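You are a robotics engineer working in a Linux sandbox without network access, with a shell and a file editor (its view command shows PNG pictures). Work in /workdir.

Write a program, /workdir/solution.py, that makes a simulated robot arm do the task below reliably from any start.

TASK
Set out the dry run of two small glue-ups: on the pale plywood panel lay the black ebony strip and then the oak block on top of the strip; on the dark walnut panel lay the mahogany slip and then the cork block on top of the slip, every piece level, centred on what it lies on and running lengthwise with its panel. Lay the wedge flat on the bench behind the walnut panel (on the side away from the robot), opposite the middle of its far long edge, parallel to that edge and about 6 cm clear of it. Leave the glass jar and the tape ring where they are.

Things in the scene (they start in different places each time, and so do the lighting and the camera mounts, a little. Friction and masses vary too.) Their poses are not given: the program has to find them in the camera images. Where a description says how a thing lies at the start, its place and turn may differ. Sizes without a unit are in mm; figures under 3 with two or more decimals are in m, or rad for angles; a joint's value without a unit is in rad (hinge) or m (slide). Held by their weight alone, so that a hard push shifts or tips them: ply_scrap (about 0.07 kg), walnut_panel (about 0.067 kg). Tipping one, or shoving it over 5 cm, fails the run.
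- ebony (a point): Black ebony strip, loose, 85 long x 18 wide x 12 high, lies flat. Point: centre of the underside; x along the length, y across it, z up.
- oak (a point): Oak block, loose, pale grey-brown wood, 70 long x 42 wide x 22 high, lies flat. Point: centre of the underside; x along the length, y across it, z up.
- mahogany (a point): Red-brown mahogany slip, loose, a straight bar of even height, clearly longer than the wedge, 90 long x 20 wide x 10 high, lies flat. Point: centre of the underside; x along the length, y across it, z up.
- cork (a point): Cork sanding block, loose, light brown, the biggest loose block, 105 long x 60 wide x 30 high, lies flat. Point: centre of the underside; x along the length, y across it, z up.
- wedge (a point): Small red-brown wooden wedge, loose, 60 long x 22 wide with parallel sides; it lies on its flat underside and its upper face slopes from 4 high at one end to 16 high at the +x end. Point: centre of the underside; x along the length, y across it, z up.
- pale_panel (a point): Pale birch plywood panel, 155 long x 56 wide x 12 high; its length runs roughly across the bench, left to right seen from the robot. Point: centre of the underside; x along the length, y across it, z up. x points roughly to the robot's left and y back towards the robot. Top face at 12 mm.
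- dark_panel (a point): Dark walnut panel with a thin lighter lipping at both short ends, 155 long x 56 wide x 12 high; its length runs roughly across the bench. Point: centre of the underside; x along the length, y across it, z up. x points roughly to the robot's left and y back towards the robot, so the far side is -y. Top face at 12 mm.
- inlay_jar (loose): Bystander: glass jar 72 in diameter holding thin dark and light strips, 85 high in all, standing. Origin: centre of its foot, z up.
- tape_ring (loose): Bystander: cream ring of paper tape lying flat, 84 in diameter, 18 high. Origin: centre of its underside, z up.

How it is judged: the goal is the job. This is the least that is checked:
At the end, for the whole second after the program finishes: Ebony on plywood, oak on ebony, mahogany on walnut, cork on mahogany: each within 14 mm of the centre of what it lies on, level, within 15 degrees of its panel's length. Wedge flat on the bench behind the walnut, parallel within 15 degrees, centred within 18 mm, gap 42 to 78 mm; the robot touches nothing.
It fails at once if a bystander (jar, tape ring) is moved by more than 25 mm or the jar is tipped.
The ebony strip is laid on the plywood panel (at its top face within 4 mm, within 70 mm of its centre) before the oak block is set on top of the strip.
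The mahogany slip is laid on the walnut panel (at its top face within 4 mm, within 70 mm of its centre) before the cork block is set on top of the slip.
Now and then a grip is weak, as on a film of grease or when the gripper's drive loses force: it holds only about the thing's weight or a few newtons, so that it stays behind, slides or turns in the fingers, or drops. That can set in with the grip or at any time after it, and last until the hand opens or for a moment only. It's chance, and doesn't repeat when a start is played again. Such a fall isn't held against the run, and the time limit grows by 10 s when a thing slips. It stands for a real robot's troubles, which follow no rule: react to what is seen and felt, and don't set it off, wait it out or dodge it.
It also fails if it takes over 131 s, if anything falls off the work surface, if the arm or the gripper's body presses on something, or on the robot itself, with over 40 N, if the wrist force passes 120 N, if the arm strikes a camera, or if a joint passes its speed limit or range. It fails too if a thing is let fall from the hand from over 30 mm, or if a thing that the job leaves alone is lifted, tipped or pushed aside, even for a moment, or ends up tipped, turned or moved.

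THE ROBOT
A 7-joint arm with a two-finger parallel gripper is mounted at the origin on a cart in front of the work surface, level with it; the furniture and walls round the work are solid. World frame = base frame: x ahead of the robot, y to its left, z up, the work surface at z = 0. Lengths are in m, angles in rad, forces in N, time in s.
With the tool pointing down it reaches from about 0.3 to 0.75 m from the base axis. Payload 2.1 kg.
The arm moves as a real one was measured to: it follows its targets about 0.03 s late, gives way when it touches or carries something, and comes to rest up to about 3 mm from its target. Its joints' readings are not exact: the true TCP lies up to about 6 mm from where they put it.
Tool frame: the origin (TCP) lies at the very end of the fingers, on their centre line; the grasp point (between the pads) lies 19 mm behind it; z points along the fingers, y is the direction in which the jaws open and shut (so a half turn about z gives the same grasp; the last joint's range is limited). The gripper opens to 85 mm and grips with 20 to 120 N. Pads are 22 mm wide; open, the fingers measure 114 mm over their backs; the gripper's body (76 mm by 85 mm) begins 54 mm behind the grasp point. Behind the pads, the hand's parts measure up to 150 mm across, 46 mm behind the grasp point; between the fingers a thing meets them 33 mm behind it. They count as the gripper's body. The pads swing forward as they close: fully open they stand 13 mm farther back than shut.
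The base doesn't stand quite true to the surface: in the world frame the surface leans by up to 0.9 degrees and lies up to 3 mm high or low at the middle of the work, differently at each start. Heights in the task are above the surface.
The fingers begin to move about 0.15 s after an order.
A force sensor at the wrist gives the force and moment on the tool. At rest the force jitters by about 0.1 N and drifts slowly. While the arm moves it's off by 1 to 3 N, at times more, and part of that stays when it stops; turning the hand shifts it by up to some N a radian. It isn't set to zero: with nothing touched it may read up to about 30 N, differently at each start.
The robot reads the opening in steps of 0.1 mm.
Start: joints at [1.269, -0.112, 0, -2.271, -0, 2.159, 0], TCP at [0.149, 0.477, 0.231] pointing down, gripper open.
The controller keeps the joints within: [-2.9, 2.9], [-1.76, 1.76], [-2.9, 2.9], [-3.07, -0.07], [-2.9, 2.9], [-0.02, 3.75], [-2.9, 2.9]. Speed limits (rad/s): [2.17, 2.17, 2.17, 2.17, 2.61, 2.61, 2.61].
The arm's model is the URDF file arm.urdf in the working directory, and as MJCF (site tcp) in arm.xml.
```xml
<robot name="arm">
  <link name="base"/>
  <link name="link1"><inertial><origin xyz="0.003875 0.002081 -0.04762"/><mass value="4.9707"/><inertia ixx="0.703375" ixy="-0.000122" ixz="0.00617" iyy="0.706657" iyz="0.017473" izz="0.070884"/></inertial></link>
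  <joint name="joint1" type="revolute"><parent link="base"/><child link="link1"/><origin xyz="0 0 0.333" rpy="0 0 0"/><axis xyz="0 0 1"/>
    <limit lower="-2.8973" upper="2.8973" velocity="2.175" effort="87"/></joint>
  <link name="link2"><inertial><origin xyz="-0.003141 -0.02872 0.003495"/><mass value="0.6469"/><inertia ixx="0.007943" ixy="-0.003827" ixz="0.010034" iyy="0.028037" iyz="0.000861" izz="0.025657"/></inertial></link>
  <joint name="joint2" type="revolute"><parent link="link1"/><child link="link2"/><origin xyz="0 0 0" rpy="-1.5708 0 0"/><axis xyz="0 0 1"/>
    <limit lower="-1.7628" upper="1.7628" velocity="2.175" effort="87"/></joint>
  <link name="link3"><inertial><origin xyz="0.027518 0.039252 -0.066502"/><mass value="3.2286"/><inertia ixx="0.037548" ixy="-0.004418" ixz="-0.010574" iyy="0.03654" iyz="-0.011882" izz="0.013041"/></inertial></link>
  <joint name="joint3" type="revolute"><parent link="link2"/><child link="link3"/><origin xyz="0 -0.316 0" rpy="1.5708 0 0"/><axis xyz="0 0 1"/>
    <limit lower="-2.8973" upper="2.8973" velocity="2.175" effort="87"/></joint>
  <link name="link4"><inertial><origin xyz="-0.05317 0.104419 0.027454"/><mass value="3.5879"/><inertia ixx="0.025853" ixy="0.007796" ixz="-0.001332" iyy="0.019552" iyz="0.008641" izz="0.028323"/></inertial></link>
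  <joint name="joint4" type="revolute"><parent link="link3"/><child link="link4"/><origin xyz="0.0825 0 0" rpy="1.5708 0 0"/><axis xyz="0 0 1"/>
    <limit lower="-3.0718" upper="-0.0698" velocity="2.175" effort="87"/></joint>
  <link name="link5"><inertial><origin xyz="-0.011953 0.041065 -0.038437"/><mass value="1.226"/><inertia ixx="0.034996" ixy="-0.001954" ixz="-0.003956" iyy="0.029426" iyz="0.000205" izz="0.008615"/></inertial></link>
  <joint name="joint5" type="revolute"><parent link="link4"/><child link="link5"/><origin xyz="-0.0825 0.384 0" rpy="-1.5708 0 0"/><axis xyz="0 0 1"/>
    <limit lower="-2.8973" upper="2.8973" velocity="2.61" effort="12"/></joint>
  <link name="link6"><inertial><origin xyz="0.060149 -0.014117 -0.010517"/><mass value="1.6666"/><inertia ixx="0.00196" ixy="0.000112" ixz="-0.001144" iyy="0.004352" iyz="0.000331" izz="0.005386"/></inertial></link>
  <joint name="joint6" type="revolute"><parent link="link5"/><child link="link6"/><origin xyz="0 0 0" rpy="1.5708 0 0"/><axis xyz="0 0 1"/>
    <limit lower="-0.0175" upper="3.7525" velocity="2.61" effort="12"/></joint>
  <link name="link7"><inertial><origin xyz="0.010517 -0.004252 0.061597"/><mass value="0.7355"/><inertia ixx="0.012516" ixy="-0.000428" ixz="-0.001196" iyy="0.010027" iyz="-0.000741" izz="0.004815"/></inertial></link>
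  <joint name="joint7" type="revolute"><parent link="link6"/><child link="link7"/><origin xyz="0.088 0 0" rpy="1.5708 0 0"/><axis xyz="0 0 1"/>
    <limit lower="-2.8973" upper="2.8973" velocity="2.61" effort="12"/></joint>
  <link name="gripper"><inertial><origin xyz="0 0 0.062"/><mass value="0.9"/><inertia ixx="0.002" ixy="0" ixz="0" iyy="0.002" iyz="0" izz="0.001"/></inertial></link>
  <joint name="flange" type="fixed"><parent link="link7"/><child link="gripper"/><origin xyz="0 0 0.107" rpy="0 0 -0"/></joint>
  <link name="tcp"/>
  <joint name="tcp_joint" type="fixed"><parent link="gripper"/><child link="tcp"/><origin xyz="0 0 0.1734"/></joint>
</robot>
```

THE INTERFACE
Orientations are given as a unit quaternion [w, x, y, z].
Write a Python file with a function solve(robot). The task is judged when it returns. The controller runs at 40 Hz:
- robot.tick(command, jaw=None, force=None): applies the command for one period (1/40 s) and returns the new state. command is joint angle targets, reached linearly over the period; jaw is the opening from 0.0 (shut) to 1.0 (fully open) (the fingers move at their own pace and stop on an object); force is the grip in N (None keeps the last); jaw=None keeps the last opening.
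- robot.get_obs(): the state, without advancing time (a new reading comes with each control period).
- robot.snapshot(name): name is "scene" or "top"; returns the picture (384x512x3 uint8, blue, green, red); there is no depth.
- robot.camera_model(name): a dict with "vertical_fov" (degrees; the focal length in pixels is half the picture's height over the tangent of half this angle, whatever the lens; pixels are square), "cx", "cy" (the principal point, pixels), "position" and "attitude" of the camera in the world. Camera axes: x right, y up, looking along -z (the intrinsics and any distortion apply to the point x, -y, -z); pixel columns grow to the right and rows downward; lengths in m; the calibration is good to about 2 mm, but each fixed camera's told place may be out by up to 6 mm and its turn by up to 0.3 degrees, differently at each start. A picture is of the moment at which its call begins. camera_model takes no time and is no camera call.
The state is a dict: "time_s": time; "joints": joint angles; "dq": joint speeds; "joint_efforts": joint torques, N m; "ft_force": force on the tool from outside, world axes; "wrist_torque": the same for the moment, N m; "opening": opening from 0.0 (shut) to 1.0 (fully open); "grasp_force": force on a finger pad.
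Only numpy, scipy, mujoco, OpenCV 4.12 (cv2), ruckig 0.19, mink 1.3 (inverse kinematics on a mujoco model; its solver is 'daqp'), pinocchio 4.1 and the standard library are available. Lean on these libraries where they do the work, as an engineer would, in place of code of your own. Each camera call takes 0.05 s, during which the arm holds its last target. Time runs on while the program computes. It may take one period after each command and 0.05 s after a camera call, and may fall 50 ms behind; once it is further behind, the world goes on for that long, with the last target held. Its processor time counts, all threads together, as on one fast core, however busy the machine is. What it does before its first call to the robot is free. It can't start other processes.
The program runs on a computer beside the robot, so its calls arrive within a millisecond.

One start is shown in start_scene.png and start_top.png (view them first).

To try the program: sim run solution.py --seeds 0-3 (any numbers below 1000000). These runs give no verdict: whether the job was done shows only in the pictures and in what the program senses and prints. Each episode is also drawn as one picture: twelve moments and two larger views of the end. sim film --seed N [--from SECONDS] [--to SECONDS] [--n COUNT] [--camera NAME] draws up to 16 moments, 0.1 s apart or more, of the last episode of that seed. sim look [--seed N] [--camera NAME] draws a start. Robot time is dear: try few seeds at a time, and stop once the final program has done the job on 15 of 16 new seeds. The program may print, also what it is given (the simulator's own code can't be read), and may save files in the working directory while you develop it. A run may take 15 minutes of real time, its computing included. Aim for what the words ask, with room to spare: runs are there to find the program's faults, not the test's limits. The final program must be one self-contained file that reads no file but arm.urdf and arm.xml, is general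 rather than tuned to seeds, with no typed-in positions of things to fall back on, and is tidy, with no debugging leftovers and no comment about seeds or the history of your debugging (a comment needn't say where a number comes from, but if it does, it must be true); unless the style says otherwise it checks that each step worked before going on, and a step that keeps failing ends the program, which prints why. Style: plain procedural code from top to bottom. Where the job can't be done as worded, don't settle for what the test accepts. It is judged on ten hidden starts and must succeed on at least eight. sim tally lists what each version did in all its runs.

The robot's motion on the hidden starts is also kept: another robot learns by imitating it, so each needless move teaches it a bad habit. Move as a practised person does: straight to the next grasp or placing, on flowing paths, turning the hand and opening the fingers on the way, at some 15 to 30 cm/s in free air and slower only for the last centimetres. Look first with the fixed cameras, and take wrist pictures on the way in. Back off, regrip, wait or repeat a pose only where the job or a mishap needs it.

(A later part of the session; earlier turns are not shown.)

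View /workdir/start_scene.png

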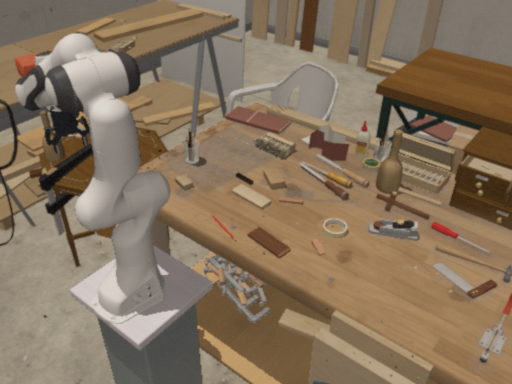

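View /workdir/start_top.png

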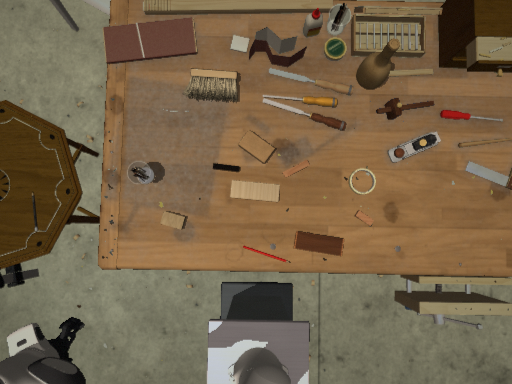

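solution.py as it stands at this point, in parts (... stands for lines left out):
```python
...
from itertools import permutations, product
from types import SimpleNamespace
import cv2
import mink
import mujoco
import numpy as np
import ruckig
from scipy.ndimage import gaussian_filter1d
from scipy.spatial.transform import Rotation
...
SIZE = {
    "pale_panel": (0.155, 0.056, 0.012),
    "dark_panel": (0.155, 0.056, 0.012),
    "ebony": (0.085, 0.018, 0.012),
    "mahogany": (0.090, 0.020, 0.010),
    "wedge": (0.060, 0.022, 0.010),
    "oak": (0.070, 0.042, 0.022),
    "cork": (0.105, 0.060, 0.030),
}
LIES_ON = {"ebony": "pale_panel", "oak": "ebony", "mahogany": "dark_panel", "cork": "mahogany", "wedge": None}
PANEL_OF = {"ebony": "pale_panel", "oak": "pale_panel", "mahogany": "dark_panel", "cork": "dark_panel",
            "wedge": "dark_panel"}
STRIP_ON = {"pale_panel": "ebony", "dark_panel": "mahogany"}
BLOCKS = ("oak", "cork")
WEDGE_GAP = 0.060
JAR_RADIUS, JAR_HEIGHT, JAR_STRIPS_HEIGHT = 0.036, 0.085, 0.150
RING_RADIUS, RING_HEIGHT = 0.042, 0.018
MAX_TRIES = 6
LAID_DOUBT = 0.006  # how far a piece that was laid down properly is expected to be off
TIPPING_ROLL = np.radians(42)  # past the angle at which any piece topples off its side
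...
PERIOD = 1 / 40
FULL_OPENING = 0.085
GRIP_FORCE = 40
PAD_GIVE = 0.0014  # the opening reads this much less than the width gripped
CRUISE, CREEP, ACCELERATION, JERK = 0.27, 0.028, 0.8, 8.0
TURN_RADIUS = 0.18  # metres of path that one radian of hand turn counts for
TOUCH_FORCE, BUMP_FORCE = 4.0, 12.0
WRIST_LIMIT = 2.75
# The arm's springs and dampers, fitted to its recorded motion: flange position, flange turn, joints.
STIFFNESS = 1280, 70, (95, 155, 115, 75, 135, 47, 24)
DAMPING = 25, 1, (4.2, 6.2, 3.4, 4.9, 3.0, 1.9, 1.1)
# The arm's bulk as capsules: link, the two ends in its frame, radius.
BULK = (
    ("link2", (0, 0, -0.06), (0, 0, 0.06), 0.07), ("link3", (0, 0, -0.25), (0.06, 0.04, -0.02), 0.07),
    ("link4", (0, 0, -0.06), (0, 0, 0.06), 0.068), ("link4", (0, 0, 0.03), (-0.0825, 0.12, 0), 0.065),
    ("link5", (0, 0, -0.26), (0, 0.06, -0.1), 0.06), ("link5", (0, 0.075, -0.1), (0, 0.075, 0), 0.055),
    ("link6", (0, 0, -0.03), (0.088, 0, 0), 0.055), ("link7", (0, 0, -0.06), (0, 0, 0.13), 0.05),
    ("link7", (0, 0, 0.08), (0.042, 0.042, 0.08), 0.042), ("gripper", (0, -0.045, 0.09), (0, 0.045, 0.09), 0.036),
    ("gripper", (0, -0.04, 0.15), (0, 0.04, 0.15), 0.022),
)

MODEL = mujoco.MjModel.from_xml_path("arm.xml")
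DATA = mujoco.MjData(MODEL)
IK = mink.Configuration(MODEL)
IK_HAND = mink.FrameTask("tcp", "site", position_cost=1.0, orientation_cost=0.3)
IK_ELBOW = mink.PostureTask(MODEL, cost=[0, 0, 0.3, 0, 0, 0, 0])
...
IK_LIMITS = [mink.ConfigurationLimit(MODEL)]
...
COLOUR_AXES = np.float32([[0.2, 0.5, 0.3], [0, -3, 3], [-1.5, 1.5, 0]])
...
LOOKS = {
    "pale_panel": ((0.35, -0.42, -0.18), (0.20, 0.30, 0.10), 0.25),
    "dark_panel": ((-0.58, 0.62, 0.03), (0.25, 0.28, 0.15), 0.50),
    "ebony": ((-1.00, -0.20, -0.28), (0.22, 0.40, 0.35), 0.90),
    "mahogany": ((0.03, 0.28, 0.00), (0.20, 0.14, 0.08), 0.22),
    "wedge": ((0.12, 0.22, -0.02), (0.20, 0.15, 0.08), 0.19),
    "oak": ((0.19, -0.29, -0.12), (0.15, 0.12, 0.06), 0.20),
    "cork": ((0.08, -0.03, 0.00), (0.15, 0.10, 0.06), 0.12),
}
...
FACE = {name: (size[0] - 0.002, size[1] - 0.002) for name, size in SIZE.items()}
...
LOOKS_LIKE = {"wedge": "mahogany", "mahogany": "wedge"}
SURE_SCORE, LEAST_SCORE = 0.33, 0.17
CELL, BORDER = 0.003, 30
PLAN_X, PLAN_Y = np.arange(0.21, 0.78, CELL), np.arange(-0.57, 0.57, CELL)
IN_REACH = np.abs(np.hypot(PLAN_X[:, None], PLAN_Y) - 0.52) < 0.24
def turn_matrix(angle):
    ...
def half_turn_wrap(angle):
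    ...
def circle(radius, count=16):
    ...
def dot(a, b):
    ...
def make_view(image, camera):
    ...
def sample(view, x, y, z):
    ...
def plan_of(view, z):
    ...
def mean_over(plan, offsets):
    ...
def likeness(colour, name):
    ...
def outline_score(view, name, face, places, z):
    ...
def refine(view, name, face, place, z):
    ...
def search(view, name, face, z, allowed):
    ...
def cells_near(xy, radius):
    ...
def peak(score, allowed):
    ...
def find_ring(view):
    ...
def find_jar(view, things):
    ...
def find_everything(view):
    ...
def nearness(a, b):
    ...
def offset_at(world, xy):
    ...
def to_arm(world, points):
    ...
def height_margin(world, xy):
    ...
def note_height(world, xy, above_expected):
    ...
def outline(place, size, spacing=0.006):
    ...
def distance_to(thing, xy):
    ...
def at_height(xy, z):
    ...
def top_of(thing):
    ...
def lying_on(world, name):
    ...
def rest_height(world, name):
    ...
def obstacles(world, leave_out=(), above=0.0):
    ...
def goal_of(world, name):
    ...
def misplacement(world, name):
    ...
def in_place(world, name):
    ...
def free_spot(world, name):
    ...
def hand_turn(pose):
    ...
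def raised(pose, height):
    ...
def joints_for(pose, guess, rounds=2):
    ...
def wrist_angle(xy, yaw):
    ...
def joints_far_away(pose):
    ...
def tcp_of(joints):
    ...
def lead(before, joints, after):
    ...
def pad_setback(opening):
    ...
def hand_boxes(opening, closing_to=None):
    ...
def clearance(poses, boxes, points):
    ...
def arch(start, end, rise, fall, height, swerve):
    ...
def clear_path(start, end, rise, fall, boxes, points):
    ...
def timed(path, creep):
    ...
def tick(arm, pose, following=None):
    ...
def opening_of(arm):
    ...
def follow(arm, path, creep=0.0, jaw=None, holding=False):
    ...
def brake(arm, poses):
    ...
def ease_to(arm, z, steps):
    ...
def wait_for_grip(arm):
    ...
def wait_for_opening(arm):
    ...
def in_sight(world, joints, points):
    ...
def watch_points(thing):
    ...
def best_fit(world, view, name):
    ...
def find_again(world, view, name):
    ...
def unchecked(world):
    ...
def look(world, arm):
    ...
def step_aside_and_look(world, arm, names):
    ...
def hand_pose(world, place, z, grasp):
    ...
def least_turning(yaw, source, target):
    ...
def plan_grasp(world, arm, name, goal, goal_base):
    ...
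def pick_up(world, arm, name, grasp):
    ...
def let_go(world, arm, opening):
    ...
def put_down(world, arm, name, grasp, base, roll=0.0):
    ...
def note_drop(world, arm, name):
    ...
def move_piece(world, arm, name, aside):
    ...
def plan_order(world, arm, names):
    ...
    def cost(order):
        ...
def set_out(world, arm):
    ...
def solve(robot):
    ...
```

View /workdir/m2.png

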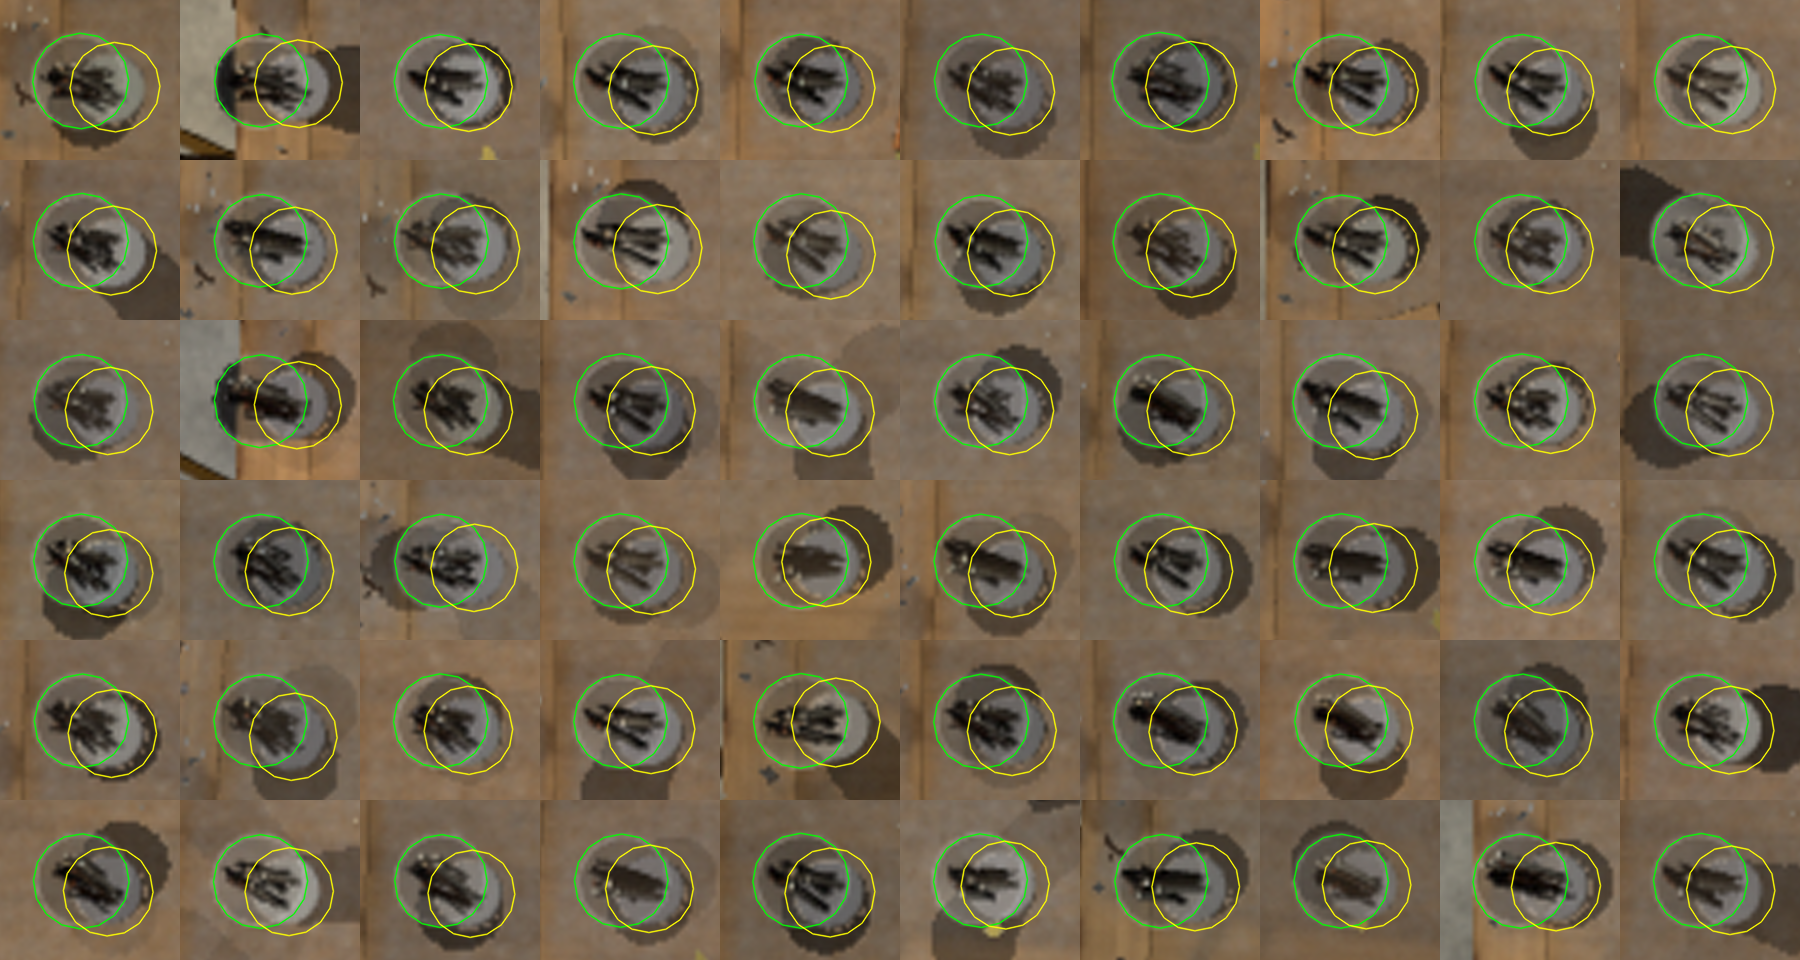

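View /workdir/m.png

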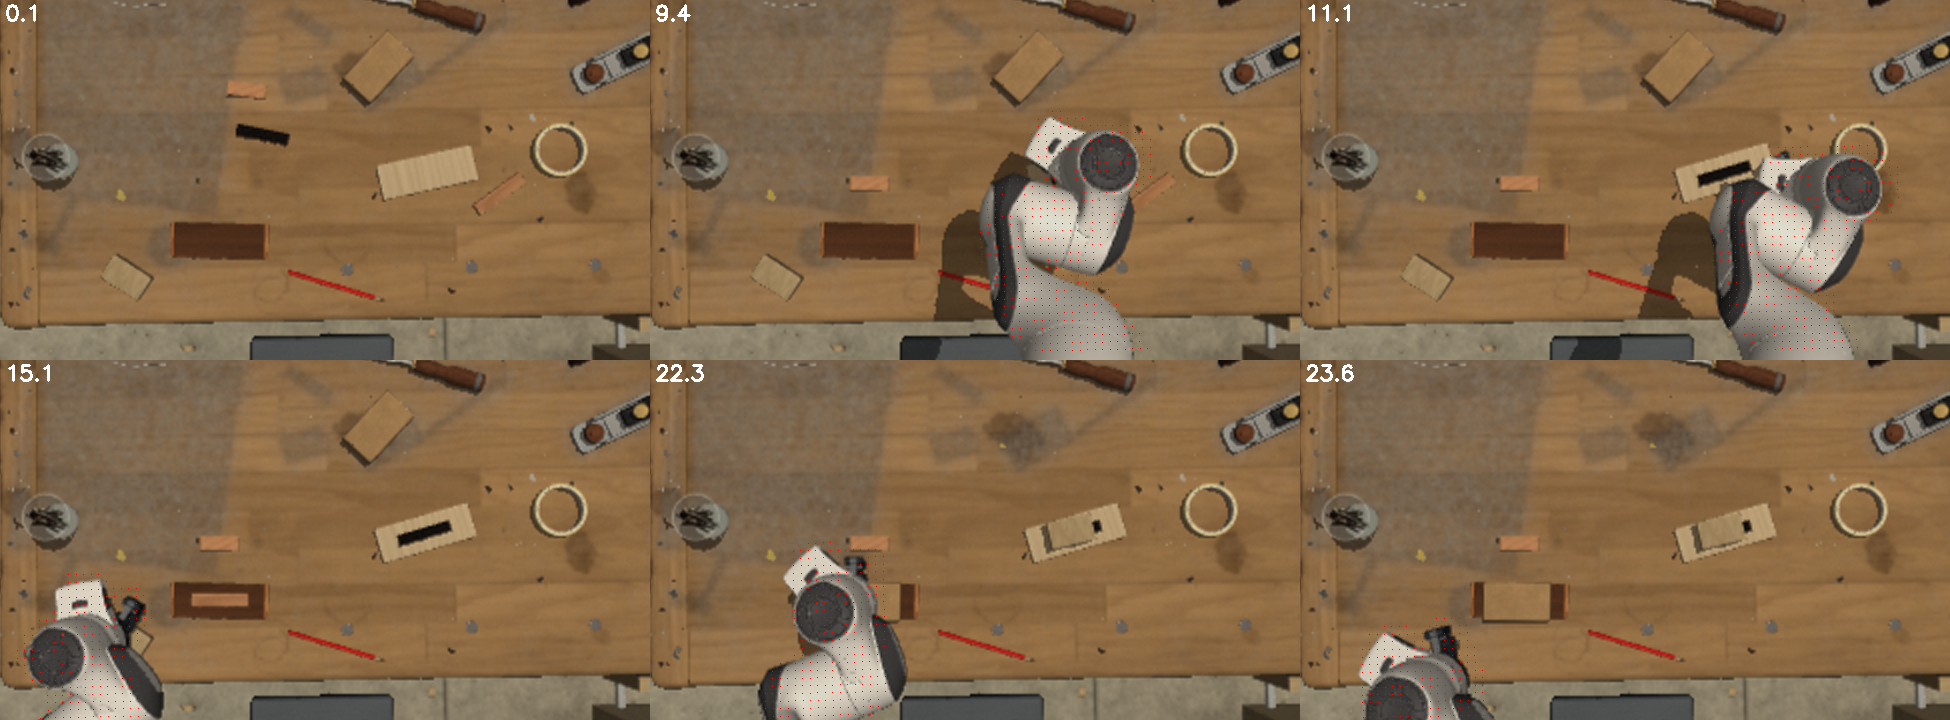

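```bash
cd /workdir; sed -i 's/(0, 0.075, -0.1), (0, 0.075, 0), 0.055/(0, 0.08, -0.1), (0, 0.085, 0), 0.055/' solution.py; cat solution.py wrap.py > dev.py; for s in 18 46 3 33; do sim run dev.py --seeds $s-$s; done
```

```text
seed 18: ran (49.39 s, 1.67 s of it while the program computed)
  peaks (forces smoothed over 0.04 s; joint_speed as a share of its limit): {'wrist_N': 7.32, 'joint_speed': 0.6}
  printed:
    tag 34527
      5.0 s  ebony: touched, width 16.6 force 40 err [ 1.2 -0.9  6. ] room 49 0.000 0
      6.7 s  ebony put: touched, width 16.6 force 41 err [ 0.2 -0.2  1.7]
      8.6 s  mahogany: touched, width 18.5 force 40 err [ 1.6 -0.1  8.8] room 27 0.000 0
     10.3 s  mahogany put: touched, width 18.5 force 41 err [-0.2 -0.  -0.6]
    ebony seen +2.5 mm along, +0.4 mm across and +0.5 deg from its goal (fit 0.37)
    mahogany seen -1.2 mm along, -0.3 mm across and +1.8 deg from its goal (fit 0.60)
     13.3 s  cork: arrived, width 58.2 force 43 err [0.6 0.7 0.8] room 7 0.027 0.5
    the cork slipped out of the fingers
    cork seen +357.6 mm along, +22.4 mm across and +17.2 deg from its goal (fit 0.54)
     17.5 s  cork: arrived, width 58.2 force 43 err [0.4 1.  0.9] room 8 0.027 0.5
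     20.0 s  cork put: touched, width 58.2 force 43 err [ 0.2  0.  -0.6]
    cork seen -1.0 mm along, -12.5 mm across and +2.7 deg from its goal (fit 0.19)
     22.3 s  wedge: touched, width 20.6 force 39 err [1.6 0.4 6.4] room 16 0.000 0
     23.6 s  wedge put: touched, width 20.6 force 42 err [-0.3  0.1 -0.1]
     25.5 s  cork: arrived, width 56.4 force 43 err [ 0.7 -0.   1. ] room 21 0.000 0
     27.3 s  cork put: arrived, width 55.9 force 42 err [-0.  0. -8.]
    wedge seen -2.3 mm along, +7.2 mm across and +1.5 deg from its goal (fit 0.51)
    the cork is not where it was expected
    the cork is not where it was expected
    cork seen +54.6 mm along, -77.6 mm across and +89.0 deg from its goal (fit 0.17)
     34.5 s  cork: arrived, width 0.0 force 0 err [-0.2  0.1  0. ] room 11 -0.027 0
    the grip on the cork is 1 mm wide
    the cork is not where it was expected
    cork seen +88.6 mm along, +47.8 mm across and +5.2 deg from its goal (fit 0.19)
     40.4 s  cork: arrived, width 0.0 force 0 err [-0.1  0.1  0.2] room 18 0.000 0
    the grip on the cork is 1 mm wide
    the cork is not where it was expected
    cork seen +75.9 mm along, +150.0 mm across and -1.2 deg from its goal (fit 0.28)
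     46.0 s  cork: arrived, width 0.0 force 0 err [0.1 0.2 0.5] room 63 0.000 0
    the grip on the cork is 1 mm wide
    cork seen +22.4 mm along, +162.2 mm across and -21.3 deg from its goal (fit 0.20)
    stopped: the cork is still not in place after 6 tries
seed 18 drawn, picture: /workdir/pics/film_5_18.png
1 run
seed 46: ran (29.91 s, 0.63 s of it while the program computed)
  peaks (forces smoothed over 0.04 s; joint_speed as a share of its limit): {'wrist_N': 8.62, 'joint_speed': 0.56}
  printed:
    tag 59783
      4.6 s  mahogany: touched, width 18.5 force 40 err [ 1.6 -0.1  6.2] room 48 0.000 0
      6.5 s  mahogany put: touched, width 18.5 force 44 err [-0.1  0.1 -0.5]
    the mahogany is not where it was expected
      9.0 s  ebony: touched, width 16.6 force 41 err [ 1.5 -0.6  7.3] room 37 0.000 0
     11.1 s  ebony put: touched, width 16.6 force 44 err [-0.2 -0.  -1.3]
    ebony seen -1.9 mm along, -0.9 mm across and -0.5 deg from its goal (fit 0.40)
    mahogany seen -1.7 mm along, -1.6 mm across and -0.1 deg from its goal (fit 0.61)
     15.0 s  cork: arrived, width 58.4 force 43 err [0.6 0.8 1.5] room 55 0.000 0
     18.0 s  cork put: touched, width 58.6 force 40 err [ 0.4 -0.  -2.7]
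    cork seen +5.7 mm along, +0.3 mm across and +0.9 deg from its goal (fit 0.64)
     20.9 s  wedge: touched, width 20.2 force 38 err [ 1.2 -1.   6.4] room 3 -0.016 0
     22.8 s  wedge put: touched, width 19.3 force 39 err [ 1.6 -1.1 10.5]
    wedge seen -0.3 mm along, -2.2 mm across and -1.5 deg from its goal (fit 0.56)
     25.3 s  oak: arrived, width 40.8 force 42 err [0.6 0.1 0.9] room 30 0.000 0
     27.1 s  oak put: touched, width 40.8 force 44 err [-0.2  0.  -1.1]
    oak seen +1.5 mm along, +0.3 mm across and +0.4 deg from its goal (fit 0.49)
    done: all five pieces were seen in place
seed 46 drawn, picture: /workdir/pics/film_6_46.png
1 run
seed 3: ran (28.97 s, 0.42 s of it while the program computed)
  peaks (forces smoothed over 0.04 s; joint_speed as a share of its limit): {'wrist_N': 9.08, 'joint_speed': 0.44}
  printed:
    tag 5727
      3.5 s  ebony: touched, width 16.4 force 41 err [1.3 0.8 3.3] room 10 0.011 0.25
      6.7 s  ebony put: touched, width 16.4 force 41 err [ 0.3 -0.  -2.4]
      9.1 s  mahogany: touched, width 18.5 force 40 err [ 1.5 -0.3  4.8] room 9 0.000 0
     11.4 s  mahogany put: touched, width 18.5 force 43 err [ 0.   0.  -0.7]
    ebony seen +4.0 mm along, +0.8 mm across and +1.2 deg from its goal (fit 0.36)
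     13.3 s  oak: arrived, width 40.8 force 43 err [0.8 0.4 1. ] room 56 0.000 0
     15.3 s  oak put: touched, width 40.8 force 46 err [-0.1 -0.  -3.3]
    mahogany seen -2.0 mm along, +3.2 mm across and +0.1 deg from its goal (fit 0.60)
    oak seen -0.9 mm along, +1.2 mm across and +0.0 deg from its goal (fit 0.37)
     18.4 s  wedge: touched, width 20.4 force 39 err [ 1.  -1.1  1.4] room 39 0.000 0
     21.5 s  wedge put: touched, width 20.4 force 40 err [ 0.1 -0.1  1.3]
    wedge seen +0.9 mm along, +0.8 mm across and +1.7 deg from its goal (fit 0.53)
     23.9 s  cork: arrived, width 58.5 force 43 err [0.9 0.1 1.4] room 48 0.000 0
     26.1 s  cork put: touched, width 58.5 force 44 err [-0.  -0.1 -2.1]
    cork seen -2.9 mm along, +0.2 mm across and +0.0 deg from its goal (fit 0.62)
    done: all five pieces were seen in place
seed 3 drawn, picture: /workdir/pics/film_7_3.png
1 run
seed 33: ran (28.63 s, 0.43 s of it while the program computed)
  peaks (forces smoothed over 0.04 s; joint_speed as a share of its limit): {'wrist_N': 8.85, 'joint_speed': 0.47}
  printed:
    tag 61624
      4.4 s  mahogany: touched, width 18.5 force 40 err [1.7 0.3 3.6] room 62 0.000 0
      6.0 s  mahogany put: touched, width 18.5 force 43 err [-0.3 -0.1  1.2]
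    mahogany seen -0.6 mm along, +2.5 mm across and +1.5 deg from its goal (fit 0.58)
      9.1 s  cork: arrived, width 58.5 force 43 err [0.7 0.5 1.4] room 32 0.000 0
     10.8 s  cork put: touched, width 58.5 force 44 err [0.4 0.  0.1]
    cork seen -0.3 mm along, +0.3 mm across and +0.6 deg from its goal (fit 0.62)
     13.2 s  ebony: touched, width 16.6 force 41 err [1.3 1.  6. ] room 24 0.000 0
     16.8 s  ebony put: touched, width 17.7 force 9 err [ 0.4 -0.1  0.6]
    ebony seen +2.6 mm along, -1.2 mm across and +0.3 deg from its goal (fit 0.37)
     19.1 s  oak: arrived, width 40.8 force 42 err [ 0.7 -0.2  1. ] room 97 0.000 0
     21.2 s  oak put: touched, width 40.8 force 45 err [ 0.5 -0.3  1.2]
     23.2 s  wedge: touched, width 19.8 force 39 err [ 1.6 -0.4  8.2] room 8 -0.016 -0.25
     26.0 s  wedge put: touched, width 19.8 force 40 err [ 0.1 -0.3 -0.9]
    oak seen +0.7 mm along, -0.6 mm across and -0.4 deg from its goal (fit 0.37)
    wedge seen +2.5 mm along, +0.6 mm across and +2.5 deg from its goal (fit 0.52)
    done: all five pieces were seen in place
seed 33 drawn, picture: /workdir/pics/film_8_33.png
1 run
```

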